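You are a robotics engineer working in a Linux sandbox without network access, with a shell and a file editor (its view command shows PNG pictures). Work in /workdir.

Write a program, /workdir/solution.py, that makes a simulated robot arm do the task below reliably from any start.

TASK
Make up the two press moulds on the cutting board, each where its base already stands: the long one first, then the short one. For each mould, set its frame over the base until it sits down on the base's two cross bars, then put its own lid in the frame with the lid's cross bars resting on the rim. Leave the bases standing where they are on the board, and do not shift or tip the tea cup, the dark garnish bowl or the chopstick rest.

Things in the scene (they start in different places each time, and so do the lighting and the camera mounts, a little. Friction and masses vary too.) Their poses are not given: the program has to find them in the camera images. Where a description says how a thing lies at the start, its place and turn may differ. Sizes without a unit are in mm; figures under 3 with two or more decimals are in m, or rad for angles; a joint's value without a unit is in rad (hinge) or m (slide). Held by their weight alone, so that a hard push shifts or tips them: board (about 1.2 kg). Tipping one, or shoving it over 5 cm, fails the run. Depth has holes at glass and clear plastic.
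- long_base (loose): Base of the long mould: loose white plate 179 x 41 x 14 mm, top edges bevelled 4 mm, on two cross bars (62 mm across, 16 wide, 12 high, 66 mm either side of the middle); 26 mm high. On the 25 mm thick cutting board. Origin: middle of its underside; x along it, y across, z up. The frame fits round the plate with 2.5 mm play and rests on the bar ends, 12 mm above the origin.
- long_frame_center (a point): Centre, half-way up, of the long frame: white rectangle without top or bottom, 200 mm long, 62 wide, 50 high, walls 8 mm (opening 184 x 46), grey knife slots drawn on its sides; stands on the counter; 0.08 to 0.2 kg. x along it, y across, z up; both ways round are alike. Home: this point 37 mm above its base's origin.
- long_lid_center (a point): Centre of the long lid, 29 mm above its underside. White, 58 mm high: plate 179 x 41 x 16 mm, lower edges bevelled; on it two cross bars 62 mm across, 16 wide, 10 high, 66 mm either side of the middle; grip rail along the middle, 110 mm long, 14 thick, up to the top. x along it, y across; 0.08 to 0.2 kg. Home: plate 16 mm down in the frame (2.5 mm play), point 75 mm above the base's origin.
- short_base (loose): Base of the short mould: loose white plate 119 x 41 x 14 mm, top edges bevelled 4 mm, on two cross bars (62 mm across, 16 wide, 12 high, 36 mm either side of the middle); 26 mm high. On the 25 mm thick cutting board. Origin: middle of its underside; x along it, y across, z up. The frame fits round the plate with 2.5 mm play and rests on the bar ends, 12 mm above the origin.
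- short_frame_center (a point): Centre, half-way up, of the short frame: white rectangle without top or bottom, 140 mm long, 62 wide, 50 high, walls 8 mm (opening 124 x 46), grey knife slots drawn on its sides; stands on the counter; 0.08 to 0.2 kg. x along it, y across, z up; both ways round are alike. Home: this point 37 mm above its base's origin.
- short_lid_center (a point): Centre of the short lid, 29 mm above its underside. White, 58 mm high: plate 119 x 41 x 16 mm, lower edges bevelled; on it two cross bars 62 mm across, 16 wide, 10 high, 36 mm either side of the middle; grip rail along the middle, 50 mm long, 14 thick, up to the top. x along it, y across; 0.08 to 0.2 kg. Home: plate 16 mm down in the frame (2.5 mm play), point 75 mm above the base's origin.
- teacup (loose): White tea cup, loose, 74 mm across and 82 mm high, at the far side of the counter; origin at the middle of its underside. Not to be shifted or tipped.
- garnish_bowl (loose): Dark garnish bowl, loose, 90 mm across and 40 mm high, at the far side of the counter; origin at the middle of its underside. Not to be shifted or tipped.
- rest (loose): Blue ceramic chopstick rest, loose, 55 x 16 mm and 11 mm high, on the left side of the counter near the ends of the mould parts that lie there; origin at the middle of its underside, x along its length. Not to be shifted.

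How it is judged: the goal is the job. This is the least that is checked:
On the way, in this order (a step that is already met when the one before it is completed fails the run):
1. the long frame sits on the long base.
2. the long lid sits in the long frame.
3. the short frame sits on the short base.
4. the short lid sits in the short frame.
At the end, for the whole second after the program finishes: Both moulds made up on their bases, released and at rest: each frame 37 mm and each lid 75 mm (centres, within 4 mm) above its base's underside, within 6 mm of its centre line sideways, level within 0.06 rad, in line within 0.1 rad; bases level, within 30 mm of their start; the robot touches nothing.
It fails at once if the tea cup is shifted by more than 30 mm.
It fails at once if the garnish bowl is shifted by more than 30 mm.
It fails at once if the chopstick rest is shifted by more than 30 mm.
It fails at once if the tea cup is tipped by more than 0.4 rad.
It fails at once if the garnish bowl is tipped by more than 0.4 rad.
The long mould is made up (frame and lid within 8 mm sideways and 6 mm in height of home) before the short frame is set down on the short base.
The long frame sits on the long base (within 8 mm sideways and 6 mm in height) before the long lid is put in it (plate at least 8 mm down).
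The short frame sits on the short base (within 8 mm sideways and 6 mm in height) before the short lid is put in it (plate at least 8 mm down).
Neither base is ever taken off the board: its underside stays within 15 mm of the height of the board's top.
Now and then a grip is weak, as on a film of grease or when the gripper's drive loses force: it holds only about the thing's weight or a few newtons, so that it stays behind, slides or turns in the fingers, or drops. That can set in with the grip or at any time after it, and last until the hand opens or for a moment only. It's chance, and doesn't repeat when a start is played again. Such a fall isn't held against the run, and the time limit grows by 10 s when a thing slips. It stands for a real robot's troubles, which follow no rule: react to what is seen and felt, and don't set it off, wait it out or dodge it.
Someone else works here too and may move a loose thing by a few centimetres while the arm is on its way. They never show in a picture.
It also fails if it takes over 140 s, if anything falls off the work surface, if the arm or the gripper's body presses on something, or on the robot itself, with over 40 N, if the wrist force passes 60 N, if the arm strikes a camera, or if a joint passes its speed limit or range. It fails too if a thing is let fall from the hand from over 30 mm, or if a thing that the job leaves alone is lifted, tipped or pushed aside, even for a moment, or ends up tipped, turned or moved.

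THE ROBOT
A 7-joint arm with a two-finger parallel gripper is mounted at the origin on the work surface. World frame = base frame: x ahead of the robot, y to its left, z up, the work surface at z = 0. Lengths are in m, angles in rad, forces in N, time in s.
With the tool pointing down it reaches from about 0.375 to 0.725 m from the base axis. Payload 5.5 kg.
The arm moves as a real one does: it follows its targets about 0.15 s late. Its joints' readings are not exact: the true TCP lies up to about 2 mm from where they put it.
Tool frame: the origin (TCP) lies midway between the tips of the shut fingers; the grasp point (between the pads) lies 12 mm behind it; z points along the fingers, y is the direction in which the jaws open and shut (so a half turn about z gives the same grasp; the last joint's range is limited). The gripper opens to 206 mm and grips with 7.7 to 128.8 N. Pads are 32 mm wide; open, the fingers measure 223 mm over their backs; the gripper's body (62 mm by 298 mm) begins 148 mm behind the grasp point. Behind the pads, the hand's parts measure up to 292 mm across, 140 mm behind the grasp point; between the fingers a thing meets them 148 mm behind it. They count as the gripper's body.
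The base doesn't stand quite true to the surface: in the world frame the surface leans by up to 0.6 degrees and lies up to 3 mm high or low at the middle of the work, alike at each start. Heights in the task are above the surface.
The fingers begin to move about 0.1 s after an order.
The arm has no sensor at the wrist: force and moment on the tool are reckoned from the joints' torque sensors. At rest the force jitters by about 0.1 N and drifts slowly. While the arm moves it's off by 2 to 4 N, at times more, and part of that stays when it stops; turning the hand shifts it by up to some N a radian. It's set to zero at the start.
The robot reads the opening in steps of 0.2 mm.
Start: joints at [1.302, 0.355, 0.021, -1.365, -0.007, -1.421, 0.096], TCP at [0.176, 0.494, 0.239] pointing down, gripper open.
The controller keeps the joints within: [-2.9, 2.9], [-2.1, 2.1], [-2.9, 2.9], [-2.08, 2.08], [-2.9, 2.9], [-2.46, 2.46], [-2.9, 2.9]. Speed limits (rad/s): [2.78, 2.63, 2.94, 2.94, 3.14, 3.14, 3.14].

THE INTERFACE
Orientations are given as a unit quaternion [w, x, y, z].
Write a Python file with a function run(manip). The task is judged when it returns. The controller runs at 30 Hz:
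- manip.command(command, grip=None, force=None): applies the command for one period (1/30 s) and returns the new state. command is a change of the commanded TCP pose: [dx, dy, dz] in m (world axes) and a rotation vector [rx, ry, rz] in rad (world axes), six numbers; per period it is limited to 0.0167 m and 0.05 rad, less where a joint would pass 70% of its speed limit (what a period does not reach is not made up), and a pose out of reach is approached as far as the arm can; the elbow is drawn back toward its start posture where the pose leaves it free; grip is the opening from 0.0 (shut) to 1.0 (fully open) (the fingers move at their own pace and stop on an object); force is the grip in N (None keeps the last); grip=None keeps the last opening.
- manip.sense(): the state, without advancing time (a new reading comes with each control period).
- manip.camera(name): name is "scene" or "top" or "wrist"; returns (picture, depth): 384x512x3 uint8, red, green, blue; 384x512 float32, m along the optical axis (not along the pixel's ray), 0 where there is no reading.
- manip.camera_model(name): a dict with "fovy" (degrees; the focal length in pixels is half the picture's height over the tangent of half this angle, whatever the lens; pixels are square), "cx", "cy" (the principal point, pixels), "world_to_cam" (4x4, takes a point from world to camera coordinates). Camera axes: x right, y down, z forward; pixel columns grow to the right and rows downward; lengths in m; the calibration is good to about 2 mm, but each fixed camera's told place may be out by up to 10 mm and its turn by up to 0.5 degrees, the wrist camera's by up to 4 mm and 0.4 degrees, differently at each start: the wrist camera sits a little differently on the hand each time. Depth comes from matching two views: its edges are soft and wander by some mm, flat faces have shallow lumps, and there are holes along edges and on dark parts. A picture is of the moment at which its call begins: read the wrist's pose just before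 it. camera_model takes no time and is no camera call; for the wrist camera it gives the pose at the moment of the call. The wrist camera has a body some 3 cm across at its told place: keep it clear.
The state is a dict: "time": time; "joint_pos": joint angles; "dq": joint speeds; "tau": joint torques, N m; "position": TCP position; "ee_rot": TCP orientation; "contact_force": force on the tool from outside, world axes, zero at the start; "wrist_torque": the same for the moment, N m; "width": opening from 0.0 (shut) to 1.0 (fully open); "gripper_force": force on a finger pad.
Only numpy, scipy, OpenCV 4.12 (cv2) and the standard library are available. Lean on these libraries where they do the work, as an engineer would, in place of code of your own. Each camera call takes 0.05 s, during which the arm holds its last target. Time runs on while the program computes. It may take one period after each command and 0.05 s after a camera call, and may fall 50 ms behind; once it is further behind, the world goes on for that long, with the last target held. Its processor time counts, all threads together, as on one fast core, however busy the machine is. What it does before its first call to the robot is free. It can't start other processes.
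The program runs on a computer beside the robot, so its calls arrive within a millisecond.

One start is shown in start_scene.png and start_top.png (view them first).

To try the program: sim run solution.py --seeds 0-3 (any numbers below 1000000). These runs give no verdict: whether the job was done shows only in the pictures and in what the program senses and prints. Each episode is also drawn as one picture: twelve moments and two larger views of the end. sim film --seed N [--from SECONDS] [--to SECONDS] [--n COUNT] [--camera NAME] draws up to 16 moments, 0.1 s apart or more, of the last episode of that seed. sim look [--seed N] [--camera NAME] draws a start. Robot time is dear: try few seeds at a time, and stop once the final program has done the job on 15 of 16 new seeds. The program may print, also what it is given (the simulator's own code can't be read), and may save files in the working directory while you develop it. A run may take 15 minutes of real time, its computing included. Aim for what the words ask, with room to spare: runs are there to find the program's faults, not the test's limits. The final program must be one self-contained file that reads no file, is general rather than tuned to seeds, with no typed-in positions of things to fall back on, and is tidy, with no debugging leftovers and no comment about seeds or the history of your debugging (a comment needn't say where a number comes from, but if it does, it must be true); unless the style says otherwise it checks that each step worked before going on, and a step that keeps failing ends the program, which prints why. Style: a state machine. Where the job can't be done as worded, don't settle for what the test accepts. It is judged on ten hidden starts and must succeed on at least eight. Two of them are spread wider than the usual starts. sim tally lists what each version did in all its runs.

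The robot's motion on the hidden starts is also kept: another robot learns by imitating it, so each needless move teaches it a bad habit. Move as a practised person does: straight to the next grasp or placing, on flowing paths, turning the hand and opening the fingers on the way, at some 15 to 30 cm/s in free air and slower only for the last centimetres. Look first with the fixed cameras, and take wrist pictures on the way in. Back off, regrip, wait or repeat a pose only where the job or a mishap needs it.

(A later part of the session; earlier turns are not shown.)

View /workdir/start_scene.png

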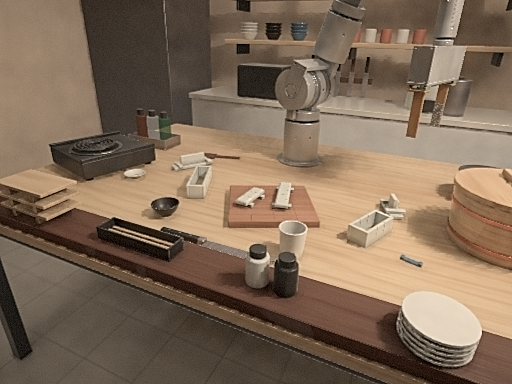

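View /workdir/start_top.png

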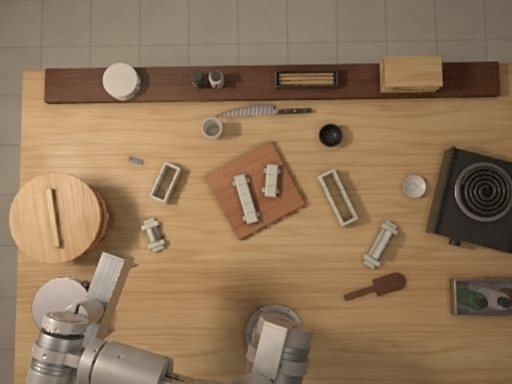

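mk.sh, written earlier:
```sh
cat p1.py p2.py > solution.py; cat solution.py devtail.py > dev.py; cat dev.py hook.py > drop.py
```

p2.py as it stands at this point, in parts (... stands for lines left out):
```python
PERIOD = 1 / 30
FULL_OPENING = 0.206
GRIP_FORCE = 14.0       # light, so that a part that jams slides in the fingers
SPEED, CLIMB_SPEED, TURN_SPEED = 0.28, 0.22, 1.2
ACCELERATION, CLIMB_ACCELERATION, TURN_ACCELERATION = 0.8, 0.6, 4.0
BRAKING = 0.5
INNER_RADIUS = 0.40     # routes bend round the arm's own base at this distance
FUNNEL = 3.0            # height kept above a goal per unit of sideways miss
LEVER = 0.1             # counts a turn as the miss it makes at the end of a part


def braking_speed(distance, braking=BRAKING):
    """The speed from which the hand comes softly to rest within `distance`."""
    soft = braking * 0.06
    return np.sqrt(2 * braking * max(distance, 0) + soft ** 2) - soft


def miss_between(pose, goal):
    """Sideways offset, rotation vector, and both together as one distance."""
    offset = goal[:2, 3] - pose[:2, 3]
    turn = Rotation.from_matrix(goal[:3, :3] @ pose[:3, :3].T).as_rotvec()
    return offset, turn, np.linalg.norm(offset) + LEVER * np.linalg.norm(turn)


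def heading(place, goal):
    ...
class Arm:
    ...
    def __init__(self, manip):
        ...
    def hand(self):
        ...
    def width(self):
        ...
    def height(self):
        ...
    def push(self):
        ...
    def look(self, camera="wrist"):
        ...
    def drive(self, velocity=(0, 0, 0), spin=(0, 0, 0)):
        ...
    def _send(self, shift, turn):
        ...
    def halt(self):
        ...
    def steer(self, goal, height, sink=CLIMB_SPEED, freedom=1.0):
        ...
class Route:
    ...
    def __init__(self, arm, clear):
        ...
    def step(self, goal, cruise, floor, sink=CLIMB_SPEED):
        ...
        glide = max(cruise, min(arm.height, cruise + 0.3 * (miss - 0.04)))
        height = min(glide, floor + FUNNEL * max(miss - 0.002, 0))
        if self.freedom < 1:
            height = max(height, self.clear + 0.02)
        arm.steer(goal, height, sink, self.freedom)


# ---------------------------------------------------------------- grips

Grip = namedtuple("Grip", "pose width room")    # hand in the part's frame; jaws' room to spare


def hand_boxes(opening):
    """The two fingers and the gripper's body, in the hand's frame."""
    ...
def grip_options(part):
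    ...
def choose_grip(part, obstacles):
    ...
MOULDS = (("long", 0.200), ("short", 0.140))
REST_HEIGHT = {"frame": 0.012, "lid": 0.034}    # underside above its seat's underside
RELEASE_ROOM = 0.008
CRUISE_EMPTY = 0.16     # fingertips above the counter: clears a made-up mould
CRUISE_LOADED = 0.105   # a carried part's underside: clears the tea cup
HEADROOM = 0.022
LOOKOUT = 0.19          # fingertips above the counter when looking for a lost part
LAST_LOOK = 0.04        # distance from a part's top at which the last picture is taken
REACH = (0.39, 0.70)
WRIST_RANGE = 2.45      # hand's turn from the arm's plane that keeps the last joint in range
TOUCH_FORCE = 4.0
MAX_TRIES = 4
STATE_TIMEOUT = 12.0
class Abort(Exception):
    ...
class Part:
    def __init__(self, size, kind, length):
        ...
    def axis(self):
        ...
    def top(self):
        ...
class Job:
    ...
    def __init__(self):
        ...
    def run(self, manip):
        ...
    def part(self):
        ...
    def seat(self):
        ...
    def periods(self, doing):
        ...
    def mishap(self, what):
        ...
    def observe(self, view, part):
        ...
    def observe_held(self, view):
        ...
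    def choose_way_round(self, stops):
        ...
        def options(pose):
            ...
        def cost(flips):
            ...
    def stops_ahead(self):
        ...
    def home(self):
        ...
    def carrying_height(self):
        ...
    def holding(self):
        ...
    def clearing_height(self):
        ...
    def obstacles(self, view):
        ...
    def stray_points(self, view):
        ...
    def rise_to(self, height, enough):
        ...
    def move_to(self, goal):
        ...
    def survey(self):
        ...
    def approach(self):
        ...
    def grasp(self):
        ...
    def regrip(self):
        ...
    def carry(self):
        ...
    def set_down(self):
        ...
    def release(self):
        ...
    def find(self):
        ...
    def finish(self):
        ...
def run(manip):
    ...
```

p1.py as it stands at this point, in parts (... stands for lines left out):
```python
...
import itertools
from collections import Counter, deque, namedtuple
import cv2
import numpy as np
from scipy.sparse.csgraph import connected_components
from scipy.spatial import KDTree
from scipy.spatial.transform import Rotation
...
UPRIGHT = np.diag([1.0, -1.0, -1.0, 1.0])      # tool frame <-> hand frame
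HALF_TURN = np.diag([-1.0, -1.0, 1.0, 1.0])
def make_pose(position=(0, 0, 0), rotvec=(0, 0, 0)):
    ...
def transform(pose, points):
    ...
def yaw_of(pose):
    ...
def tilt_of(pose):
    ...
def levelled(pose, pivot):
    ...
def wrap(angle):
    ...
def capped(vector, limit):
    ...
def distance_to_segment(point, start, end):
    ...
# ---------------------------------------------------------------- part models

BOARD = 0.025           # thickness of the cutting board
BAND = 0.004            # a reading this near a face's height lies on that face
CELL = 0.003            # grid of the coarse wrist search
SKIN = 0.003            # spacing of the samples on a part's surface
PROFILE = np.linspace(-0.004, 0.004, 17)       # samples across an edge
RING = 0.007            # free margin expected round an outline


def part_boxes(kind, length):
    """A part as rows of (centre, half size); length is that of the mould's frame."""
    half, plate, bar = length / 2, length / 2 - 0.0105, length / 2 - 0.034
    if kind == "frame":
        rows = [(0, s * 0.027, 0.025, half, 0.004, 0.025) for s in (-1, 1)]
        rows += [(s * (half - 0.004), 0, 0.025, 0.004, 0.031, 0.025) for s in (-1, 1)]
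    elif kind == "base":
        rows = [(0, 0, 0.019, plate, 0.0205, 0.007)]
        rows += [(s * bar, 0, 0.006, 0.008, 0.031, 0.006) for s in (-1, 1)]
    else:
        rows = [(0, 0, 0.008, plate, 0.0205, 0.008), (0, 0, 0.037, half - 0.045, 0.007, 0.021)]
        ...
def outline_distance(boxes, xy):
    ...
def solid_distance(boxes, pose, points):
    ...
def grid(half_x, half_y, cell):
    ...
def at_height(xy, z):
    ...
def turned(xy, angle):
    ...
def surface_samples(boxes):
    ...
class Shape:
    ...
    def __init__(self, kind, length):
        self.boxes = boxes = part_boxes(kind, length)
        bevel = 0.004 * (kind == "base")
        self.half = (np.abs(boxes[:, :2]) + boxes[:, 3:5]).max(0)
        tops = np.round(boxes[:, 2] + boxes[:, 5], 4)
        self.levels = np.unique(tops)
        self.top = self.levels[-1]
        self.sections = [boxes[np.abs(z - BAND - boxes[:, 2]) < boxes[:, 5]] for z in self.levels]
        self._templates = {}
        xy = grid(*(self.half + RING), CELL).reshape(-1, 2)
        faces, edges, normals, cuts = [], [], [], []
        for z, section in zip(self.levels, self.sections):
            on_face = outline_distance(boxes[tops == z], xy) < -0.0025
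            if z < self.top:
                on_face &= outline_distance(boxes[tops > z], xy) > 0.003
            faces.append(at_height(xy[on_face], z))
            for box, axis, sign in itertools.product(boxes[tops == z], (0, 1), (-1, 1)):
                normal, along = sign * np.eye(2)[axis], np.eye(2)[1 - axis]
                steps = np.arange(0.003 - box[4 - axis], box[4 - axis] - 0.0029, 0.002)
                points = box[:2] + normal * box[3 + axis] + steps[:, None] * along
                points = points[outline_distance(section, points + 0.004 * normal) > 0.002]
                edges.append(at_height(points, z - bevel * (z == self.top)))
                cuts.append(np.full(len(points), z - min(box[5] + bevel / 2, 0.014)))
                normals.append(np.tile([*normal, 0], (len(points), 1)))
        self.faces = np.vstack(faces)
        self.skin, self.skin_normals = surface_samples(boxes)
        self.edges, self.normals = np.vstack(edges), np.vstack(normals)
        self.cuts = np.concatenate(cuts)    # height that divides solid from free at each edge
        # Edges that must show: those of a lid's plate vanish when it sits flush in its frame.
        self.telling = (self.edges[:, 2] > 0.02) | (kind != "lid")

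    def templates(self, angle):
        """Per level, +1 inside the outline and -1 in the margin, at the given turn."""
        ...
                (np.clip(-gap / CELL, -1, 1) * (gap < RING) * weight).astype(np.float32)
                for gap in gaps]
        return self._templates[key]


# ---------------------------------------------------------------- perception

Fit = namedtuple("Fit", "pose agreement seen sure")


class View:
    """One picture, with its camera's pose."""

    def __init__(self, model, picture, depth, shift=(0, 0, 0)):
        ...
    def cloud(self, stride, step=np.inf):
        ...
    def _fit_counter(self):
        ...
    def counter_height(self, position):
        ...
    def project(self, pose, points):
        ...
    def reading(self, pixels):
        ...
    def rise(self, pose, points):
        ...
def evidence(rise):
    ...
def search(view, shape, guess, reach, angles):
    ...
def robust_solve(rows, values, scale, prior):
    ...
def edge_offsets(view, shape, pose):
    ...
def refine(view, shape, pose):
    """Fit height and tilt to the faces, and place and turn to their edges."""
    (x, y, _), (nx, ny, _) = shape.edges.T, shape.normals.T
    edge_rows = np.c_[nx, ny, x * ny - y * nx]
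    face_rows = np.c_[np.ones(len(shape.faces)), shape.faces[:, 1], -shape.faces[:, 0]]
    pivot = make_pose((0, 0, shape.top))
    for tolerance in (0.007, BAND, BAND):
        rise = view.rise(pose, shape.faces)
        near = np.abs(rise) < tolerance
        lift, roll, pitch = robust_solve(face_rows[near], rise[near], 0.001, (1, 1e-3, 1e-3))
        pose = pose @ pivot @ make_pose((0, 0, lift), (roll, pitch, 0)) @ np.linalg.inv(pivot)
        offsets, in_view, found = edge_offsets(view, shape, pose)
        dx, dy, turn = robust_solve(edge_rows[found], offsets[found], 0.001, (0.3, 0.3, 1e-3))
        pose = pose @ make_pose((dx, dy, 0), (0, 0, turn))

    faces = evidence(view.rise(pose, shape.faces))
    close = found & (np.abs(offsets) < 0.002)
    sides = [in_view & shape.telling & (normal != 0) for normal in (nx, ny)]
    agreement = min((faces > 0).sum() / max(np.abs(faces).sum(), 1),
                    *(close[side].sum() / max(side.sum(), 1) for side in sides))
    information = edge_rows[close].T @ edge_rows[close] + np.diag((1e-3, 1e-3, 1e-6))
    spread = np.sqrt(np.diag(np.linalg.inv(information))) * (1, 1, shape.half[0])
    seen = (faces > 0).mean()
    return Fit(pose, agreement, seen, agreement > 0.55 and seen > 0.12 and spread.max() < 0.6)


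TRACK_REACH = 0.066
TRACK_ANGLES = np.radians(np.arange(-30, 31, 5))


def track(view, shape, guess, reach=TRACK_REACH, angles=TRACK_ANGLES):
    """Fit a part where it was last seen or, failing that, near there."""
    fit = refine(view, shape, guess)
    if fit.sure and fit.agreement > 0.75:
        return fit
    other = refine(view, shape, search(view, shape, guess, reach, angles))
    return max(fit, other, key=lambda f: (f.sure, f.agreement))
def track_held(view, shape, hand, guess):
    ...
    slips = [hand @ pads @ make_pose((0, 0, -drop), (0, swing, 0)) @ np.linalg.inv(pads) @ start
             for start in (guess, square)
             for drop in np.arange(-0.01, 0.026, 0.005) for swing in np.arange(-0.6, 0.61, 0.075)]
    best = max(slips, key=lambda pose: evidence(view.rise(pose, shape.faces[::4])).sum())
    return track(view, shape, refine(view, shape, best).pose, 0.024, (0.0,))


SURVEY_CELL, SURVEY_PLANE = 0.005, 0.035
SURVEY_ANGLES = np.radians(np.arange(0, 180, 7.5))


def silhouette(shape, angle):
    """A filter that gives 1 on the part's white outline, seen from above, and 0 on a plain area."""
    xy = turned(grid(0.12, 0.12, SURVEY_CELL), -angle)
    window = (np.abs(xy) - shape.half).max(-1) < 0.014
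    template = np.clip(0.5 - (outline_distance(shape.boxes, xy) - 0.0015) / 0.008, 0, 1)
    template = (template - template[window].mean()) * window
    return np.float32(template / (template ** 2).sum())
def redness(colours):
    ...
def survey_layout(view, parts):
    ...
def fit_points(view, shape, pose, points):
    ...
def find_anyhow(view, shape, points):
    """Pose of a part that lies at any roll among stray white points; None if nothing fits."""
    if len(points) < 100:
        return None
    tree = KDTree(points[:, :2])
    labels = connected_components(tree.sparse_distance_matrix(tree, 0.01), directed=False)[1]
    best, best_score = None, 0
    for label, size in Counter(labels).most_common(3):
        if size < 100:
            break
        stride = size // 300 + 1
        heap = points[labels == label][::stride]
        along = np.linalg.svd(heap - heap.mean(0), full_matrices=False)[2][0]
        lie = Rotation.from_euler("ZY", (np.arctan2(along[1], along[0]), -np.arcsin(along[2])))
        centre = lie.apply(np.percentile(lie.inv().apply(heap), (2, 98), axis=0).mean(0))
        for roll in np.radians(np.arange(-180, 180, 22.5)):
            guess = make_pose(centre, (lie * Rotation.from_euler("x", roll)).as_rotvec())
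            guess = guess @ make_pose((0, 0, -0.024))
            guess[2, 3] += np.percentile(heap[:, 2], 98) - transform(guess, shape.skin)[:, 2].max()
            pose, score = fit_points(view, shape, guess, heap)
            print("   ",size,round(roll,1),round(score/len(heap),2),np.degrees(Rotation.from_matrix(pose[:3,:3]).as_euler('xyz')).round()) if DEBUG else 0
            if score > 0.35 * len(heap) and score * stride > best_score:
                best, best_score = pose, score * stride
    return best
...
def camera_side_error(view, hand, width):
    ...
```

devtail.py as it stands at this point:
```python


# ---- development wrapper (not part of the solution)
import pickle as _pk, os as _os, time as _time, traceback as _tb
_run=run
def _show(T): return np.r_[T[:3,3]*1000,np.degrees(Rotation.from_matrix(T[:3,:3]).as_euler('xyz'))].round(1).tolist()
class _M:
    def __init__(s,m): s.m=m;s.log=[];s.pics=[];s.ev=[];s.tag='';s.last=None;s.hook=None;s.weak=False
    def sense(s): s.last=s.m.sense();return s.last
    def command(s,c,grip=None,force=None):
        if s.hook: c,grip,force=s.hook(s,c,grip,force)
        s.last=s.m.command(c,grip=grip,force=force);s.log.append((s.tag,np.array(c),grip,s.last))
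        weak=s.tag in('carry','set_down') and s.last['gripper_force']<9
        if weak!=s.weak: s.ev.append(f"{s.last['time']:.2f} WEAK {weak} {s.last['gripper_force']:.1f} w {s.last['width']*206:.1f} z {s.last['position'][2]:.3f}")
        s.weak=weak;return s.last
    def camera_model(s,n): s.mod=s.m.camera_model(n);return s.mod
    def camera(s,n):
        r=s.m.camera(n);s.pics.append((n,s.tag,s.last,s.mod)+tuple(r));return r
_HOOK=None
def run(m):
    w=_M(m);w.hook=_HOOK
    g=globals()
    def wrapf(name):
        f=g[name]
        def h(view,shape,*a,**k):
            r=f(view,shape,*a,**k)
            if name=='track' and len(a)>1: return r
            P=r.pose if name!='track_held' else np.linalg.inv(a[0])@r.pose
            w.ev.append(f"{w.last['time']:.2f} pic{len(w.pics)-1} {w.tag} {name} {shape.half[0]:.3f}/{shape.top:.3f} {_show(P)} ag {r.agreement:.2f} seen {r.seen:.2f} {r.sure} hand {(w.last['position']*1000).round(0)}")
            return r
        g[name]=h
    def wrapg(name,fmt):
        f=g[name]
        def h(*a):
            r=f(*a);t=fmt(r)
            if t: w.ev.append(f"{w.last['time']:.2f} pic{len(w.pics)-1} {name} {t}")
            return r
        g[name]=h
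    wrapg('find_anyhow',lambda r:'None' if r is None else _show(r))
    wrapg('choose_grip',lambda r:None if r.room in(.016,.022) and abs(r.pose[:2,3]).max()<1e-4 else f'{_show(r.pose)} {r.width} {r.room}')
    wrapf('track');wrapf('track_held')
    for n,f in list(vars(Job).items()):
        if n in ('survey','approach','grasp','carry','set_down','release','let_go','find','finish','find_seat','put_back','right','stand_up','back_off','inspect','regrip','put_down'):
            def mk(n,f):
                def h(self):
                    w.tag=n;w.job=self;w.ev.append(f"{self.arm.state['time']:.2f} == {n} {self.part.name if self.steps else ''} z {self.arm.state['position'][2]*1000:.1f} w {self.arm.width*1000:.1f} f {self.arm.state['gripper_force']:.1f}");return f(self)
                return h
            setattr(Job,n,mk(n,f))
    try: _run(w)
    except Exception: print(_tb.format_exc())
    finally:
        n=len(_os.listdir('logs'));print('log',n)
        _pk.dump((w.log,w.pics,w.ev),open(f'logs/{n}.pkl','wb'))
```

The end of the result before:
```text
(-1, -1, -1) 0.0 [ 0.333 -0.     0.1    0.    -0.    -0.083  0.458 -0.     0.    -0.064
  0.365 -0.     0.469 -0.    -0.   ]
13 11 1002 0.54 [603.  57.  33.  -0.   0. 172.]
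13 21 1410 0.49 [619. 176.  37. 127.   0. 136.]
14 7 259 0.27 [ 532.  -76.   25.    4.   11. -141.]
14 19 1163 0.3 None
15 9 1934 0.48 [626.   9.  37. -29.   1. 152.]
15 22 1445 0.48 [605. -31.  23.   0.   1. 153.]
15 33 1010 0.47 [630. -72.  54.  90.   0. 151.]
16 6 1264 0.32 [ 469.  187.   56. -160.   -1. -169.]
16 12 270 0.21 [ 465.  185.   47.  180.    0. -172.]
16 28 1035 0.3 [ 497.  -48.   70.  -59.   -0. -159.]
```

```bash
cd /workdir; OMP_NUM_THREADS=1 python3 t5.py 1 | grep -B32 "^14 19" | head -18
```

View /workdir/pics/a.png

```text
    259 -2.7 0.79 [-176.   11. -141.]
    259 -2.4 -1.46 [ -86.   11. -142.]
    259 -2.0 -1.48 [ -86.   11. -142.]
    259 -1.6 -1.48 [ -86.   11. -142.]
    259 -1.2 -1.49 [ -86.   11. -141.]
    259 -0.8 -0.03 [  -3.   11. -140.]
    259 -0.4 0.92 [   4.   11. -141.]
    259 0.0 0.75 [   4.   11. -141.]
    259 0.4 0.74 [   4.   11. -141.]
    259 0.8 -1.25 [  93.   12. -142.]
    259 1.2 -1.5 [  94.   11. -142.]
    259 1.6 -1.49 [  94.   11. -141.]
    259 2.0 -1.49 [  94.   11. -141.]
    259 2.4 -0.05 [ 178.   11. -140.]
    259 2.7 0.92 [-176.   11. -141.]
14 7 259 0.26 [ 532.  -76.   25.    4.   11. -141.]
    1162 -3.1 -0.21 [ 139.    3. -141.]
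    1162 -2.7 -0.22 [ 173.    8. -133.]
```

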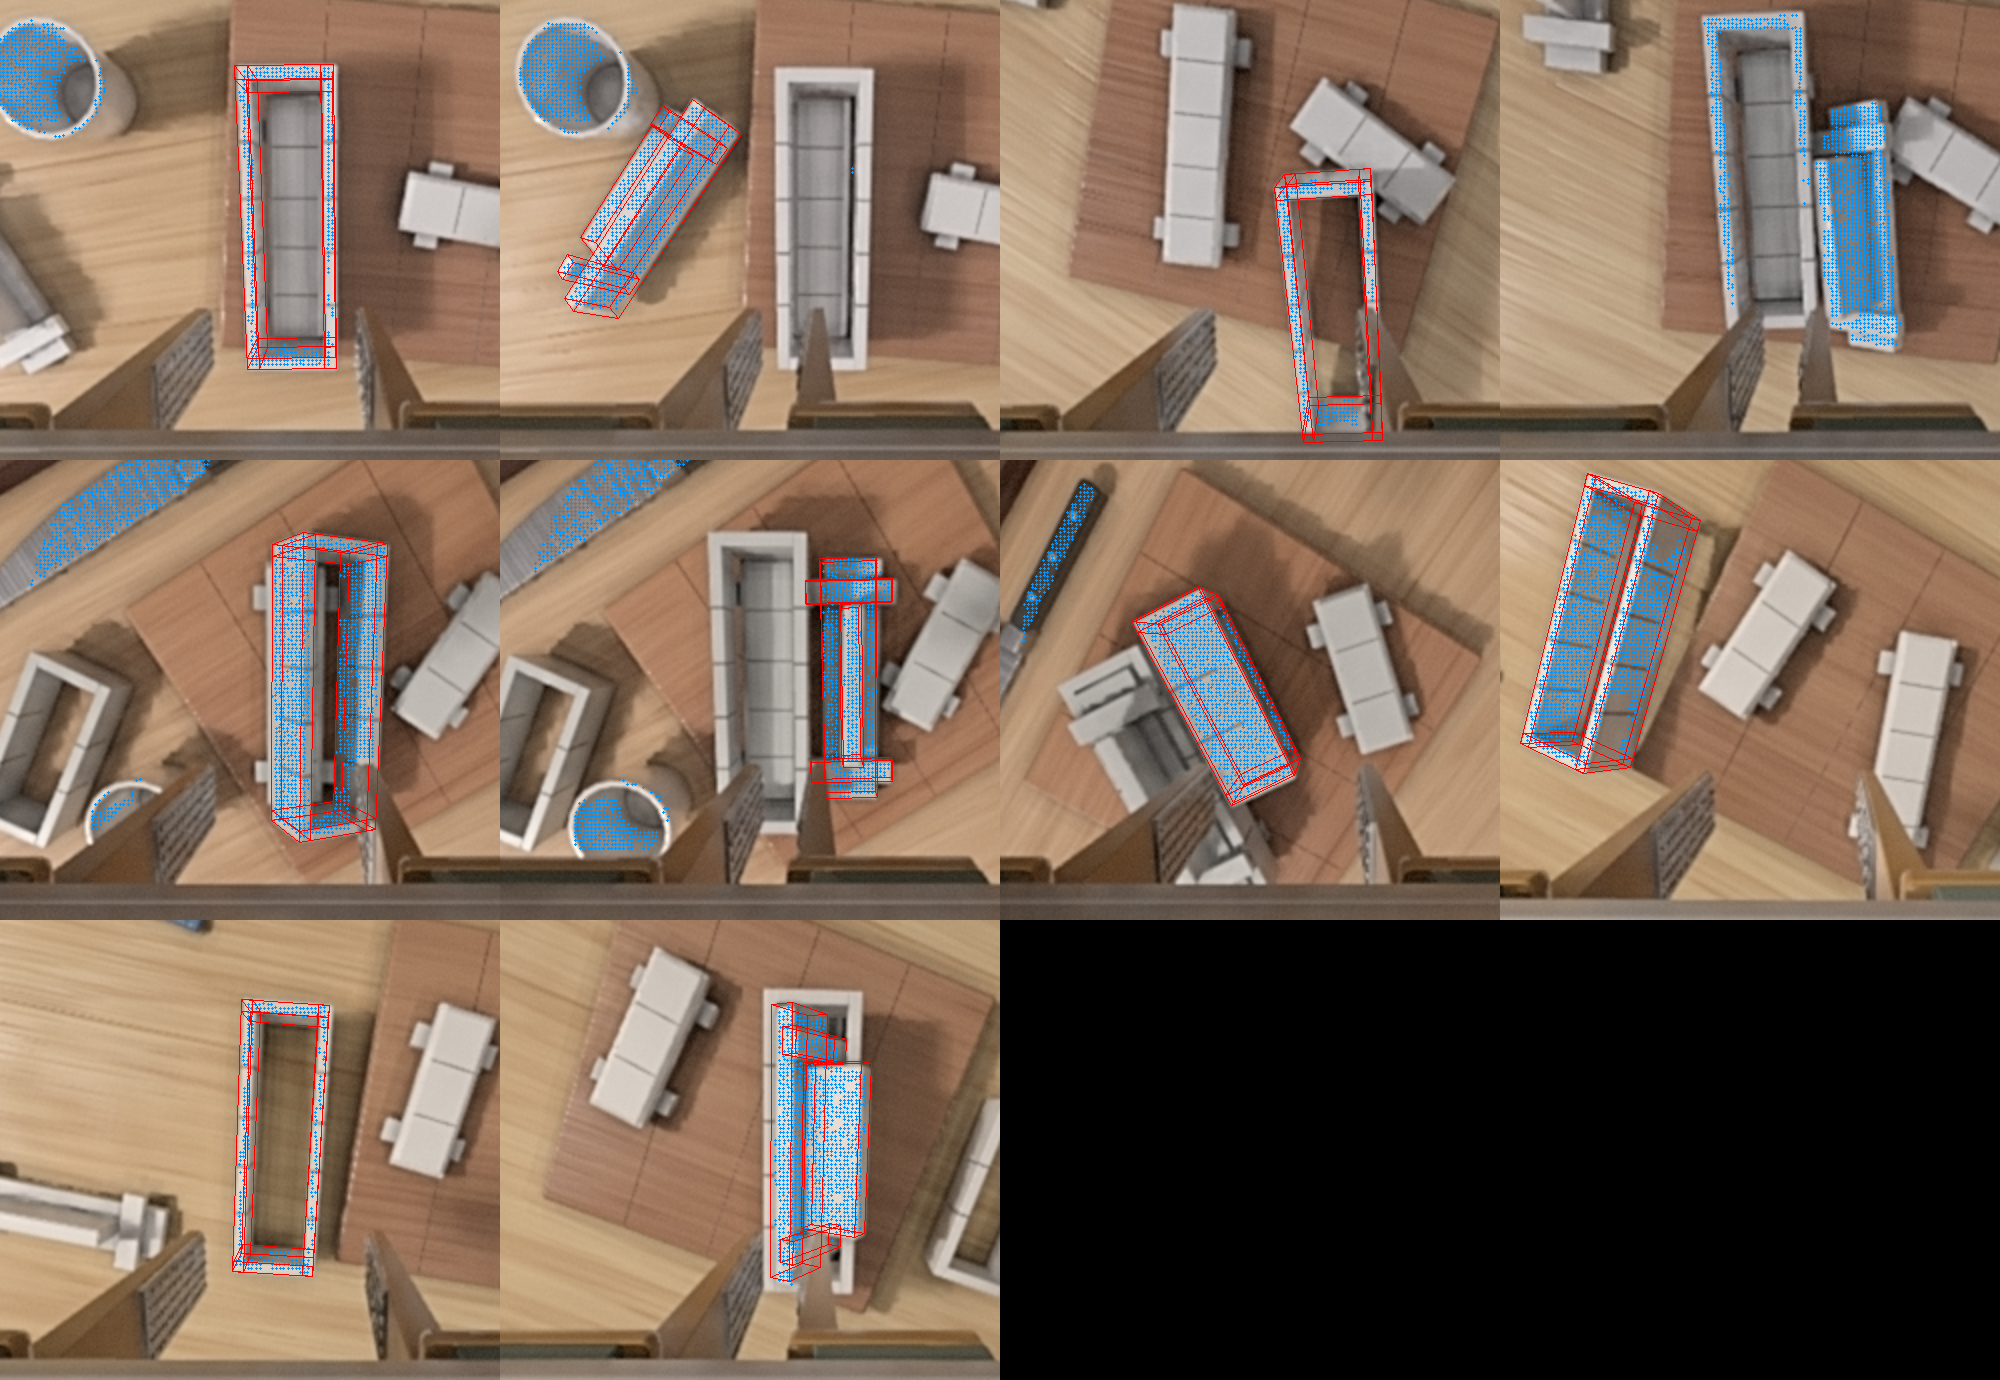

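```bash
cd /workdir; python3 - <<'E'
s=open('p1.py').read()
import re
s=re.sub(r'.*if DEBUG else 0\n','',s).replace("DEBUG=0\n","\n")
open('p1.py','w').write(s)
s=open('p2.py').read()
s=s[:s.index("# ---------------------------------------------------------------- grips")]
s=s.replace('''def miss_between(''','''def within_reach(hand):
    """Whether the arm can hold the hand at this lean: its wrist must stay within its reach."""
    wrist = transform(hand, np.array([0, 0, WRIST_LENGTH]))
    return tilt_of(hand) < 0.05 or REACH[0] < np.linalg.norm(wrist[:2]) < REACH[1]


def turning_cost(stops):
    """Cost of taking the hand through (place, yaw) stops; huge if the last joint cannot."""
    bearings = np.array([np.arctan2(place[1], place[0]) for place, _ in stops])
    twists = wrap(np.array([yaw for _, yaw in stops]) - bearings)
    turns = np.abs(np.diff(bearings + twists))
    return (turns ** 2).sum() + 100 * ((turns > 2.9) | (np.abs(twists[1:]) > WRIST_RANGE)).sum()


def miss_between(''')
s=s.replace("FUNNEL = 3.0 ","""REACH = (0.38, 0.725)
WRIST_LENGTH = 0.47     # from the fingertips to the wrist joint
WRIST_RANGE = 2.45      # hand's turn from the arm's plane that keeps the last joint in range
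FUNNEL = 3.0 """)
s+='''# ---------------------------------------------------------------- parts and grips

Grip = namedtuple("Grip", "pose width room")    # hand in the part's frame; jaws' room to spare


class Part:
    """A mould part, and where it was last seen."""

    def __init__(self, size, kind, length):
        self.name, self.kind = f"{size} {kind}", kind
        self.shape = Shape(kind, length)
        self.silhouettes = [silhouette(self.shape, angle) for angle in SURVEY_ANGLES]
        self.pose = None
        self.counter = 0.0      # height of the counter under the part
        self.first_place = None

    def seen_at(self, pose, view):
        if self.kind == "frame" and pose[2, 2] < 0:     # a frame has no top or bottom
            pose = pose @ make_pose((0, 0, self.shape.top), (np.pi, 0, 0))
        self.pose = levelled(pose, self.shape.top)
        self.counter = view.counter_height(pose[:3, 3])

    def axis(self):
        """Ends of the part's centre line, seen from above."""
        reach = self.shape.half[0] - self.shape.half[1]
        return transform(self.pose, np.array([[-reach, 0, 0], [reach, 0, 0]]))[:, :2]

    def top(self):
        return height_range(self.shape.boxes, self.pose)[1]

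    def toppled(self):
        """Rolled over too far to be taken by its sides."""
        return tilt_of(self.pose) > (0.85 if self.kind == "frame" else 1.1)


def hand_boxes(opening):
    """The two fingers and the gripper's body, in the hand's frame."""
    fingers = [(0, s * (opening / 2 + 0.0055), 0.08, 0.016, 0.0055, 0.08) for s in (-1, 1)]
    return np.array([*fingers, (0, 0, 0.21, 0.031, 0.149, 0.05)])


def side_grips(part, pitch, roll):
    """Across a frame, one of its walls, or a lid's rail; the hand follows most of a tilt."""
    if part.kind == "frame":
        holds = [(x, 0, 0.028, 0.062, room) for room in (0.016, 0.009) for x in (0, 0.02, -0.02)]
        holds += [(x, y, 0.028, 0.008, 0.016) for x in (0, 0.025, -0.025) for y in (0.027, -0.027)]
    else:
        spare = part.shape.half[0] - 0.054
        holds = [(x, 0, 0.032, 0.014, room) for room in (0.022, 0.01) for x in (0, spare, -spare)]
    for limit, share in itertools.product((0.6, 0.4, 0.2, 0.0), (0.5, 0.0)):
        followed = np.clip(roll, -limit, limit)
        lean = Rotation.from_euler("XYX", (-roll, (share - 1) * pitch, followed)).as_rotvec()
        for x, y, z, width, room in holds:
            pose = make_pose((x, y, z + 0.008), lean) @ make_pose((0, 0, -0.008))
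            yield Grip(pose, width, room + 0.05 * abs(roll - followed))


def end_grips(part, roll):
    """By the two ends, the hand leaning the way the part has rolled so as to roll it back."""
    width = 2 * part.shape.half[0]
    middle = (0, 0, part.shape.boxes[0, 2])
    for lean, depth in itertools.product((0.7, 0.5, 0.3, 0.0), (0.008, 0.0)):
        pose = make_pose(middle, (np.sign(roll) * lean - roll, 0, 0))
        yield Grip(pose @ make_pose((0, 0, -depth), (0, 0, np.pi / 2)),
                   width, min(0.016, FULL_OPENING - width))


def grip_options(part):
    """Ways to take the part, best first."""
    _, pitch, roll = Rotation.from_matrix(part.pose[:3, :3]).as_euler("ZYX")
    return end_grips(part, roll) if part.toppled() else side_grips(part, pitch, roll)


def choose_grip(part, obstacles):
    """The first grip that leaves the hand clear of the obstacle points, else the least crowded."""
    best, least = None, np.inf
    for grip in grip_options(part):
        hand, boxes = part.pose @ grip.pose, hand_boxes(grip.width + grip.room)
        crowding = (solid_distance(boxes, hand, obstacles) < 0.002).sum()
        if not within_reach(hand) or height_range(boxes, hand)[0] < part.counter + 0.004:
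            crowding += len(obstacles) + 3
        if crowding < least:
            best, least = grip, crowding
        if crowding < 3:
            break
    return best


# ---------------------------------------------------------------- the job

MOULDS = (("long", 0.200), ("short", 0.140))
REST_HEIGHT = {"frame": 0.012, "lid": 0.034}    # underside above its seat's underside
RELEASE_ROOM = 0.008
CRUISE_EMPTY = 0.16     # fingertips above the counter: clears a made-up mould
CRUISE_LOADED = 0.105   # a carried part's underside: clears the tea cup
HEADROOM = 0.022
LOOKOUT = 0.19          # fingertips above the counter when looking for something lost
LAST_LOOK = 0.04        # distance from a part's top at which the last picture is taken
TOUCH_FORCE = 4.0
MAX_TRIES = 4
STATE_TIMEOUT = 12.0


class Abort(Exception):
    """The job cannot go on."""


class Job:
    """The state machine. Each state is a method that returns the next state.

    survey, then for each part: approach -> grasp -> carry -> set_down -> release; finish.
    After a mishap: regrip, step_back, put_down, find.
    """

    def __init__(self):
        self.parts, self.steps = [], deque()
        for size, length in MOULDS:
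            base, frame, lid = (Part(size, kind, length) for kind in ("base", "frame", "lid"))
            self.parts += [base, frame, lid]
            self.steps += [(frame, base), (lid, frame)]
        self.arm = None
        self.grip = None
        self.in_hand = None     # pose of the held part in the hand's frame
        self.mishaps = Counter()

    def run(self, manip):
        self.arm = Arm(manip)
        state = self.survey
        while state:
            state = state()

    # -- the usual states

    def survey(self):
        """Find the parts with the overhead camera, and check the wrist camera against the pads."""
        arm = self.arm
        arm.camera_shift = -camera_side_error(arm.look(), arm.hand, arm.width)
        for _ in range(MAX_TRIES):
            poses = survey_layout(arm.look("top"), self.parts)
            missing = [part.name for part in self.parts if part not in poses]
            if not missing:
                for part, pose in poses.items():
                    part.pose = pose
                return self.approach
        raise Abort("the overhead camera does not show the " + ", ".join(missing))

    def approach(self):
        """Bring the open fingers round the part, correcting by wrist pictures on the way in."""
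        arm, part = self.arm, self.part
        self.choose_way_round(part)
        self.grip = choose_grip(part, np.empty((0, 3)))
        route = Route(arm, self.clearing_height())
        next_look = 0.19        # distance still to go at which the next picture is due
        lined_up = False
        for _ in self.periods(f"reaching for the {part.name}"):
            grasp, top = part.pose @ self.grip.pose, part.top()
            above = arm.height - grasp[2, 3]
            goal = grasp @ make_pose((0, 0, np.clip(above / grasp[2, 2], 0, 0.08)))
            miss = miss_between(arm.target, goal)[2]
            way = miss + max(arm.height - top, 0)
            if route.freedom == 1:
                arm.opening = self.grip.width + self.grip.room
                if way < next_look:
                    view = arm.look()
                    seen = self.observe(view, part)
                    if seen:
                        self.grip = choose_grip(part, self.obstacles(view))
                    if way > LAST_LOOK:
                        next_look = LAST_LOOK if seen else max(way - 0.05, LAST_LOOK)
                    elif seen:
                        next_look = 0
                    else:
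                        self.mishap("it is not where it was")
                        return self.find
                    continue
            if above < 0.002 and miss < 0.002:
                return self.grasp
            if arm.hand[2, 3] < top + 0.01 and arm.push > 2 * TOUCH_FORCE:
                arm.halt()
                self.mishap("the fingers ran into something")
                return self.find
            lined_up = lined_up or (not next_look and miss < 0.004)
            creep = 0.07 if tilt_of(grasp) < 0.1 else 0.03
            route.step(goal, max(part.counter + CRUISE_EMPTY, top + 0.03),
                       grasp[2, 3] if lined_up else top + 0.012,
                       sink=creep + braking_speed(arm.height - top - 0.012, 0.35))

    def grasp(self):
        """Close gently, and check that the pads hold the part."""
        arm, part, grip = self.arm, self.part, self.grip
        goal = part.pose @ grip.pose
        height, widths = goal[2, 3], deque(maxlen=3)
        for _ in self.periods(f"gripping the {part.name}"):
            slack = arm.opening - grip.width
            arm.opening = arm.opening - np.clip(slack / 4, 0.0018, 0.005) if slack > -0.004 else 0.0
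            if slack < 0.008:   # the lift sets in early, so that the pads do not press the part down
                height = min(height + 0.0003, goal[2, 3] + 0.003)
            arm.steer(goal, height)
            widths.append(arm.width)
            if not self.holding() or (arm.opening == 0 and np.ptp(widths) < 0.0003):
                break
        if not self.holding() or arm.width > grip.width + grip.room - 0.003:
            self.mishap("the grip missed")
            return self.find
        self.in_hand = np.linalg.inv(arm.hand) @ part.pose
        if part.first_place is None:
            part.first_place = make_pose((*part.pose[:2, 3], part.counter), (0, 0, yaw_of(part.pose)))
        if part.toppled():
            self.mishap("it has to be turned upright")
            return self.put_down
        return self.carry

    def carry(self):
        """Take the part over its seat, watching both, and bring it down to the seat's top."""
        arm, part, seat = self.arm, self.part, self.seat
        self.choose_way_round(seat)
        cruise = self.carrying_height()
        route = Route(arm, arm.height + max(cruise - part.pose[2, 3] - 0.048, 0.01))
        looks = deque((np.inf, 0.09, 0.003))    # misses at which pictures are due
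        seat_seen = False
        for _ in self.periods(f"carrying the {part.name}"):
            if not self.holding():
                return self.lost_hold()
            barely_lifted = route.freedom == 0 and self.held_pose()[2, 3] < part.pose[2, 3] + 0.008
            if barely_lifted and arm.state["gripper_force"] < 0.6 * GRIP_FORCE:
                self.mishap("the grip feels weak")
                return self.regrip
            goal = self.home() @ np.linalg.inv(self.in_hand)
            miss = miss_between(arm.target, goal)[2]
            under_way = route.freedom == 1 and (np.linalg.norm(arm.velocity[:2]) > 0.12 or miss < 0.05)
            if looks and miss < looks[0] and under_way:
                looks = deque(mark for mark in looks if mark <= miss)
                view = arm.look()
                held_seen = self.observe_held(view)
                if miss < 0.1:
                    if self.observe(view, seat):
                        seat_seen = True
                    elif miss > 0.03:
                        looks.appendleft(miss - 0.025)
                askew = tilt_of(self.in_hand) > 0.3 or not within_reach(goal)
                if askew or not (looks or held_seen):
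                    self.mishap("it is not held square")
                    return self.put_down
                if not (looks or seat_seen):
                    self.mishap("its seat is hidden")
                    return self.step_back
                continue
            entry = goal[2, 3] + seat.shape.top - REST_HEIGHT[part.kind]
            lined_up = not looks and miss_between(arm.hand, goal)[2] < 0.003
            if lined_up and arm.height < entry + 0.006:
                return self.set_down
            hang = -height_range(part.shape.boxes, self.in_hand)[0]
            route.step(goal, cruise + hang, goal[2, 3] if lined_up else entry + 0.004,
                       sink=0.04 + braking_speed(arm.height - entry - 0.006, 0.2))

    def set_down(self):
        """Lower the part into its seat, feeling for a catch."""
        arm = self.arm
        goal = self.home() @ np.linalg.inv(self.in_hand)
        for _ in self.periods(f"setting down the {self.part.name}"):
            short = arm.hand[2, 3] - goal[2, 3]
            if arm.push > TOUCH_FORCE:
                arm.halt()
                if short < 0.004:
                    return self.release
                self.part.pose = self.held_pose()
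                return self.carry if self.mishap("it caught on its seat") % 2 else self.put_down
            if short < 0.0012 or not self.holding():
                return self.release
            arm.steer(goal, goal[2, 3],
                      sink=np.clip(braking_speed(arm.height - goal[2, 3], 0.15), 0.01, 0.04))

    def release(self):
        """Open, and check on the way up that the part sits at home."""
        arm, part = self.arm, self.part
        arm.opening = self.grip.width + RELEASE_ROOM
        for _ in self.periods("opening the fingers"):
            arm.drive()
            if arm.width > self.grip.width + 0.002:
                break
        part.pose, part.counter = self.home(), self.seat.counter
        self.back_out(0.08, part.top() - 0.012)
        if self.observe(arm.look(), part) and self.at_home():
            return self.next_part()
        self.mishap("it does not sit at home")
        return self.find

    def finish(self):
        """Lift the hand clear of the moulds."""
        clear = self.clearing_height() + 0.04
        self.back_out(clear - self.arm.height + 0.001, clear)
        print("both moulds are made up")

    # -- the states after a mishap

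    def regrip(self):
        """Let the barely lifted part stand again, and open the fingers for a fresh grip."""
        arm, part, grip = self.arm, self.part, self.grip
        goal = part.pose @ grip.pose
        arm.halt()
        for _ in self.periods(f"regripping the {part.name}"):
            if arm.hand[2, 3] < goal[2, 3] + 0.006:
                arm.opening = grip.width + grip.room
            if arm.width > grip.width + grip.room - 0.003:
                break
            arm.steer(goal, goal[2, 3], sink=0.05)
        unmoved = self.observe(arm.look(), part) and miss_between(goal, part.pose @ grip.pose)[2] < 0.005
        return self.grasp if unmoved else self.find

    def step_back(self):
        """Move the held part aside, so that the way in shows its seat again."""
        side = 0.11 * (-1) ** sum(self.mishaps.values())
        self.move_to(self.lookout(self.seat, (-0.03, side)))
        self.observe(self.arm.look(), self.seat)
        self.part.pose = self.held_pose()
        return self.carry

    def put_down(self):
        """Set the part, as upright as the hand can lean, on the free spot it first came from."""
        arm, part = self.arm, self.part
        goal, cruise = self.parking_pose(), part.counter + LOOKOUT
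        route = Route(arm, min(cruise - 0.04, arm.height + 0.07))
        for _ in self.periods(f"putting down the {part.name}"):
            if not self.holding():
                return self.lost_hold()
            above = arm.hand[2, 3] - goal[2, 3]
            arrived = route.freedom == 1 and miss_between(arm.target, goal)[2] < 0.005
            if arrived and above < 0.045 and (arm.push > TOUCH_FORCE or above < -0.005):
                arm.halt()
                part.pose = self.held_pose()
                return self.find
            route.step(goal, cruise, goal[2, 3] - 0.008 if arrived else cruise - 0.06,
                       sink=0.035 + braking_speed(arm.height - goal[2, 3] - 0.05))

    def find(self):
        """Open the hand and look for the part: first from here, then from above its last place."""
        arm, part = self.arm, self.part
        arm.opening = min(max(arm.opening, self.grip.width + RELEASE_ROOM), FULL_OPENING)
        for _ in self.periods("stopping"):
            arm.drive()
            if not arm.velocity.any() and arm.width > arm.opening - 0.003:
                break
        if tilt_of(arm.target) > 0.1:
            self.back_out(0.08, arm.height + 0.04)
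        found = tilt_of(part.pose) < 0.1 and self.observe(arm.look(), part)
        for offset in ((-0.05, 0.0), (-0.11, 0.07), (-0.04, -0.08)):
            if found:
                break
            self.move_to(self.lookout(part, offset))
            view = arm.look()
            for other in self.parts:
                if other is not part:
                    self.observe(view, other)
            pose = find_anyhow(view, part.shape, self.stray_points(view, part, 0.18))
            found = pose is not None
            if found:
                part.seen_at(pose, view)
                self.observe(view, part)
        if not found:
            raise Abort(f"the {part.name} is nowhere to be seen")
        return self.next_part() if self.at_home() else self.approach

    # -- progress

    @property
    def part(self):
        return self.steps[0][0]

    @property
    def seat(self):
        return self.steps[0][1]

    def home(self):
        """Where the current part belongs."""
        return self.seat.pose @ make_pose((0, 0, REST_HEIGHT[self.part.kind]))

    def at_home(self):
        error = np.linalg.inv(self.home()) @ self.part.pose
        error[2, 3] -= self.part.counter - self.seat.counter
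        return ((np.abs(error[:3, 3]) < (0.01, 0.01, 0.0035)).all()
                and tilt_of(error) < 0.04 and abs(error[1, 0]) < 0.09)

    def next_part(self):
        self.steps.popleft()
        return self.approach if self.steps else self.finish

    def periods(self, doing):
        """Loop guard: one turn per control period, for a limited time."""
        deadline = self.arm.state["time"] + STATE_TIMEOUT
        while self.arm.state["time"] < deadline:
            yield
        raise Abort(f"timed out while {doing}")

    def mishap(self, what):
        """Count a failed step, and give up on one that keeps failing."""
        message = f"{self.part.name}: {what}"
        print(f"{self.arm.state['time']:.1f} s, {message}")
        self.mishaps[message] += 1
        if self.mishaps[message] > MAX_TRIES:
            raise Abort(f"{message}, again and again")
        return self.mishaps[message]

    def holding(self):
        return self.arm.width > self.grip.width - 0.004

    def held_pose(self):
        return self.arm.hand @ self.in_hand

    def lost_hold(self):
        """The part has stayed behind where it stood, or else has fallen below the hand."""
        self.mishap("it slipped from the fingers")
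        held, part = self.held_pose(), self.part
        if miss_between(held, part.pose)[2] > 0.01:
            part.pose = make_pose((*held[:2, 3], part.counter), (0, 0, yaw_of(held)))
        return self.find

    # -- seeing

    def observe(self, view, part):
        """Update a part's pose from a wrist picture; say whether it was found."""
        guess = make_pose((0, 0, view.counter_height(part.pose[:3, 3]) - part.counter)) @ part.pose
        if tilt_of(guess) > 0.25:
            points = self.stray_points(view, part, 0.012)
            if len(points) < 100:
                return False
            pose, score = fit_points(view, part.shape, guess, points)
            found = score > MIN_SHARE * len(points)
        else:
            pose, _, found = track(view, part.shape, guess)
        twins = [other for other in self.parts if other.kind == part.kind and other is not part]
        if not found or any(distance_to_segment(pose[:2, 3], *twin.axis()) < 0.03 for twin in twins):
            return False
        part.seen_at(pose, view)
        return True

    def observe_held(self, view):
        hand = self.arm.hand
        fit = track_held(view, self.part.shape, hand, self.in_hand)
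        if fit.sure:
            self.in_hand = levelled(np.linalg.inv(hand) @ fit.pose, 0.0)
        return fit.sure

    def surroundings(self, view, step):
        """Points and colours of what stands near the current part, without the hand itself."""
        points, colours = view.cloud(2, step)
        near = np.linalg.norm(points[:, :2] - self.part.pose[:2, 3], axis=1) < 0.28
        points, colours = points[near], colours[near]
        x, y, z = transform(np.linalg.inv(self.arm.hand), points).T
        fingers = (np.abs(x) < 0.03) & (np.abs(y) < self.arm.width / 2 + 0.035) & (z > -0.006)
        keep = ~fingers & (z < 0.12)
        return points[keep], colours[keep]

    def obstacles(self, view):
        """Points that the hand must keep clear of when it takes the current part."""
        part, points = self.part, self.surroundings(view, 0.005)[0]
        points = points[points[:, 2] > part.counter + 0.012]
        return points[solid_distance(part.shape.boxes, part.pose, points) > 0.004]

    def stray_points(self, view, part, reach):
        """White points within `reach` of the part's last place that belong to no other part."""
        points, colours = self.surroundings(view, 0.012)
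        red = redness(colours)
        points = points[(red < np.percentile(red, 70) - 0.08) & (points[:, 2] > part.counter + 0.012)]
        points = points[solid_distance(part.shape.boxes, part.pose, points) < reach]
        for other in self.parts:
            if other is not part:
                points = points[solid_distance(other.shape.boxes, other.pose, points) > 0.005]
        return points

    # -- planning

    def choose_way_round(self, first):
        """Of the two ways round at the next stop, take the one with least turning from here on."""
        ahead = [part for step in self.steps for part in step]
        ahead = ahead[ahead.index(first):][:5]
        stops = [(part.pose[:2, 3], yaw_of(part.pose) + np.pi / 2 * part.toppled()) for part in ahead]
        start = (self.arm.target[:2, 3], yaw_of(self.arm.target))

        def cost(flips):
            return turning_cost([start] + [(xy, yaw + flip) for (xy, yaw), flip in zip(stops, flips)])

        if min(itertools.product((0, np.pi), repeat=len(stops)), key=cost)[0]:
            first.pose = first.pose @ HALF_TURN

    def clearing_height(self):
        """Height the fingertips must rise to before the empty hand moves sideways."""
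        place = self.arm.target[:2, 3]
        return max(part.top() + 0.003 - 0.6 * max(distance_to_segment(place, *part.axis()) - 0.04, 0)
                   for part in self.parts)

    def carrying_height(self):
        """Height for the part's underside that clears all that stands along its way."""
        start, end = self.part.pose, self.seat.pose
        turn, reach = wrap(yaw_of(end) - yaw_of(start)), self.part.shape.half[0] - 0.02
        swept = [start[:2, 3] + share * (end[:2, 3] - start[:2, 3])
                 + turned(np.array([x, 0]), yaw_of(start) + share * turn)
                 for share in np.linspace(0, 1, 15) for x in (-reach, 0, reach)]
        tops = []
        for other in self.parts:
            axis = other.axis()
            if other is not self.part and any(distance_to_segment(xy, *axis) < 0.075 for xy in swept):
                tops.append(other.top())
        return max(self.seat.counter + CRUISE_LOADED, max(tops) + HEADROOM)

    def parking_pose(self):
        """Hand pose that rests the held part on its first place, leaning no more than it can."""
        part, start = self.part, (self.arm.target[:2, 3], yaw_of(self.arm.target))
        options = []
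        for limit, spot in itertools.product((0.7, 0.5, 0.3, 0.0),
                                             (part.first_place, part.first_place @ HALF_TURN)):
            hand = spot @ np.linalg.inv(self.in_hand)
            axis = np.cross(hand[:3, 2], (0, 0, 1))
            ease = axis / max(np.linalg.norm(axis), 1e-9) * max(tilt_of(hand) - limit, 0)
            hand[:3, :3] = make_pose(rotvec=ease)[:3, :3] @ hand[:3, :3]
            hand[2, 3] += spot[2, 3] - height_range(part.shape.boxes, hand @ self.in_hand)[0]
            cost = turning_cost([start, (hand[:2, 3], yaw_of(hand))]) + 50 * np.linalg.norm(ease)
            options.append((cost + 100 * (not within_reach(hand)), hand))
        return min(options, key=lambda option: option[0])[1]

    def lookout(self, part, offset):
        """Upright hand pose high over a part, offset along the hand's own axes."""
        yaw = yaw_of(self.arm.target)
        place = part.pose[:2, 3] + turned(np.array(offset), yaw)
        radius = np.linalg.norm(place)
        place *= np.clip(radius, INNER_RADIUS, REACH[1] - 0.02) / radius
        return make_pose((*place, part.counter + LOOKOUT), (0, 0, yaw))

    # -- plain moves

    def back_out(self, distance, enough):
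        """Draw the hand back along the fingers; return, still moving, above the height `enough`."""
        start = self.arm.target.copy()
        for _ in self.periods("backing out"):
            if self.arm.height > enough:
                return
            along = (self.arm.height - start[2, 3]) / start[2, 2]
            lead = start @ make_pose((0, 0, min(along + 0.012, distance)))
            self.arm.steer(lead, start[2, 3] + distance * start[2, 2])

    def move_to(self, goal):
        """Rise, and take the hand to a pose in free air."""
        arm = self.arm
        route = Route(arm, goal[2, 3] - 0.045)
        for _ in self.periods("moving"):
            if miss_between(arm.hand, goal)[2] + abs(arm.hand[2, 3] - goal[2, 3]) < 0.01:
                return
            route.step(goal, goal[2, 3], goal[2, 3])


def run(manip):
    try:
        Job().run(manip)
    except Abort as reason:
        print(f"stopped: {reason}")
'''
open('p2.py','w').write(s)
s=open('p1.py').read()
def rep(a,b):
    global s
    assert s.count(a)==1,(s.count(a),a)
    s=s.replace(a,b)
rep('''def grid(''','''def height_range(boxes, pose):
    """Lowest and highest point of the boxes standing at `pose`."""
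    middles, spans = transform(pose, boxes[:, :3])[:, 2], boxes[:, 3:] @ np.abs(pose[2, :3])
    return (middles - spans).min(), (middles + spans).max()


def grid(''')
rep('"pose agreement seen sure"','"pose agreement sure"')
rep('''    seen = (faces > 0).mean()
    return Fit(pose, agreement, seen, agreement > 0.55 and seen > 0.12 and spread.max() < 0.6)''','''    sure = agreement > 0.55 and (faces > 0).mean() > 0.12 and spread.max() < 0.6
    return Fit(pose, agreement, sure)''')
rep("TRACK_REACH = 0.066\nTRACK_ANGLES = np.radians(np.arange(-30, 31, 5))\n\n\n","")
rep("SURVEY_CELL, SURVEY_PLANE = 0.005, 0.035\nSURVEY_ANGLES = np.radians(np.arange(0, 180, 7.5))\n\n\n","")
rep("# free margin expected round an outline\n","""# free margin expected round an outline
TRACK_REACH = 0.066     # how far from its last place a part is searched for in a wrist picture
TRACK_ANGLES = np.radians(np.arange(-30, 31, 5))
SURVEY_CELL = 0.005     # grid of the overhead search, laid at the height SURVEY_PLANE
SURVEY_PLANE = 0.035
SURVEY_ANGLES = np.radians(np.arange(0, 180, 7.5))
MIN_SHARE = 0.35        # share of a heap of points that a fitted part must explain
""")
rep("0.35 * len(heap)","MIN_SHARE * len(heap)")
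rep('''| (kind != "lid")
''','''| (kind != "lid")
        for angle in TRACK_ANGLES:
            self.templates(angle)
''')
rep("guess[2, 3] += np.percentile(heap[:, 2], 98) - transform(guess, shape.skin)[:, 2].max()","guess[2, 3] += np.percentile(heap[:, 2], 98) - height_range(shape.boxes, guess)[1]")
open('p1.py','w').write(s)
s=open('devtail.py').read()
s=s.replace("seen {r.seen:.2f} ","seen 0 ").replace("'put_down')","'put_down','step_back')")
s=s.replace("    wrapf('track');","    wrapg('fit_points',lambda r:None if w.tag=='find' else f'{_show(r[0])} {r[1]:.0f}')\n    wrapf('track');")
open('devtail.py','w').write(s)
E
sed -i 's/_open\[0\]=5/_open[0]=3/' hook.py; sh mk.sh; sim run drop.py --seeds 20-23
```

```text
seed 20: ran (48.0 s, 1.02 s of it while the program computed)
  peaks (forces smoothed over 0.04 s; joint_speed as a share of its limit): {'wrist_N': 19.25, 'joint_speed': 0.28}; upsets: ['long_frame was moved 26 mm at 3.4 s']
  printed:
    8.2 s, long frame: it is not held square
    8.3 s, long frame: it slipped from the fingers
    27.8 s, short frame: it slipped from the fingers
    39.5 s, short lid: it slipped from the fingers
    both moulds are made up
    log 19
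seed 21: ran (40.31 s, 1.91 s of it while the program computed)
  peaks (forces smoothed over 0.04 s; joint_speed as a share of its limit): {'wrist_N': 42.04, 'joint_speed': 0.42}
  printed:
    7.3 s, long frame: it slipped from the fingers
    18.0 s, long lid: the grip feels weak
    21.1 s, long lid: it slipped from the fingers
    24.3 s, long lid: the fingers ran into something
    27.9 s, long lid: the fingers ran into something
    31.6 s, long lid: the fingers ran into something
    35.3 s, long lid: the fingers ran into something
    39.0 s, long lid: the fingers ran into something
    stopped: long lid: the fingers ran into something, again and again
    log 18
seed 22: ran (47.67 s, 1.27 s of it while the program computed)
  peaks (forces smoothed over 0.04 s; joint_speed as a share of its limit): {'wrist_N': 24.93, 'joint_speed': 0.46}
  printed:
    7.9 s, long frame: it slipped from the fingers
    20.2 s, long lid: it slipped from the fingers
    33.6 s, short frame: it slipped from the fingers
    40.6 s, short lid: it slipped from the fingers
    both moulds are made up
    log 17
seed 23: stopped at 91.37 s: the program stopped with an error, or used up its computing time (91.37 s, 1.27 s of it while the program computed)
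  peaks (forces smoothed over 0.04 s; joint_speed as a share of its limit): {'wrist_N': 24.22, 'joint_speed': 0.6}; upsets: ['long_frame was moved 27 mm at 1.4 s']
  printed:
    Traceback (most recent call last):
      File "/workdir/drop.py", line 1206, in run
        _pk.dump((w.log,w.pics,w.ev),open(f'logs/{n}.pkl','wb'))
        ~~~~~~~~^^^^^^^^^^^^^^^^^^^^^^^^^^^^^^^^^^^^^^^^^^^^^^^^
    OSError: [Errno 27] File too large
    6.2 s, long frame: it slipped from the fingers
    11.6 s, long frame: it has to be turned upright
    30.0 s, long lid: it slipped from the fingers
    37.0 s, long lid: it does not sit at home
    45.7 s, short frame: it slipped from the fingers
    51.0 s, short frame: it has to be turned upright
    69.7 s, short lid: it slipped from the fingers
    75.7 s, short lid: it has to be turned upright
    both moulds are made up
    log 20
seed 20 drawn, picture: /workdir/pics/film_30_20.png
seed 21 drawn, picture: /workdir/pics/film_30_21.png
seed 22 drawn, picture: /workdir/pics/film_30_22.png
seed 23 drawn, picture: /workdir/pics/film_30_23.png
4 run
```

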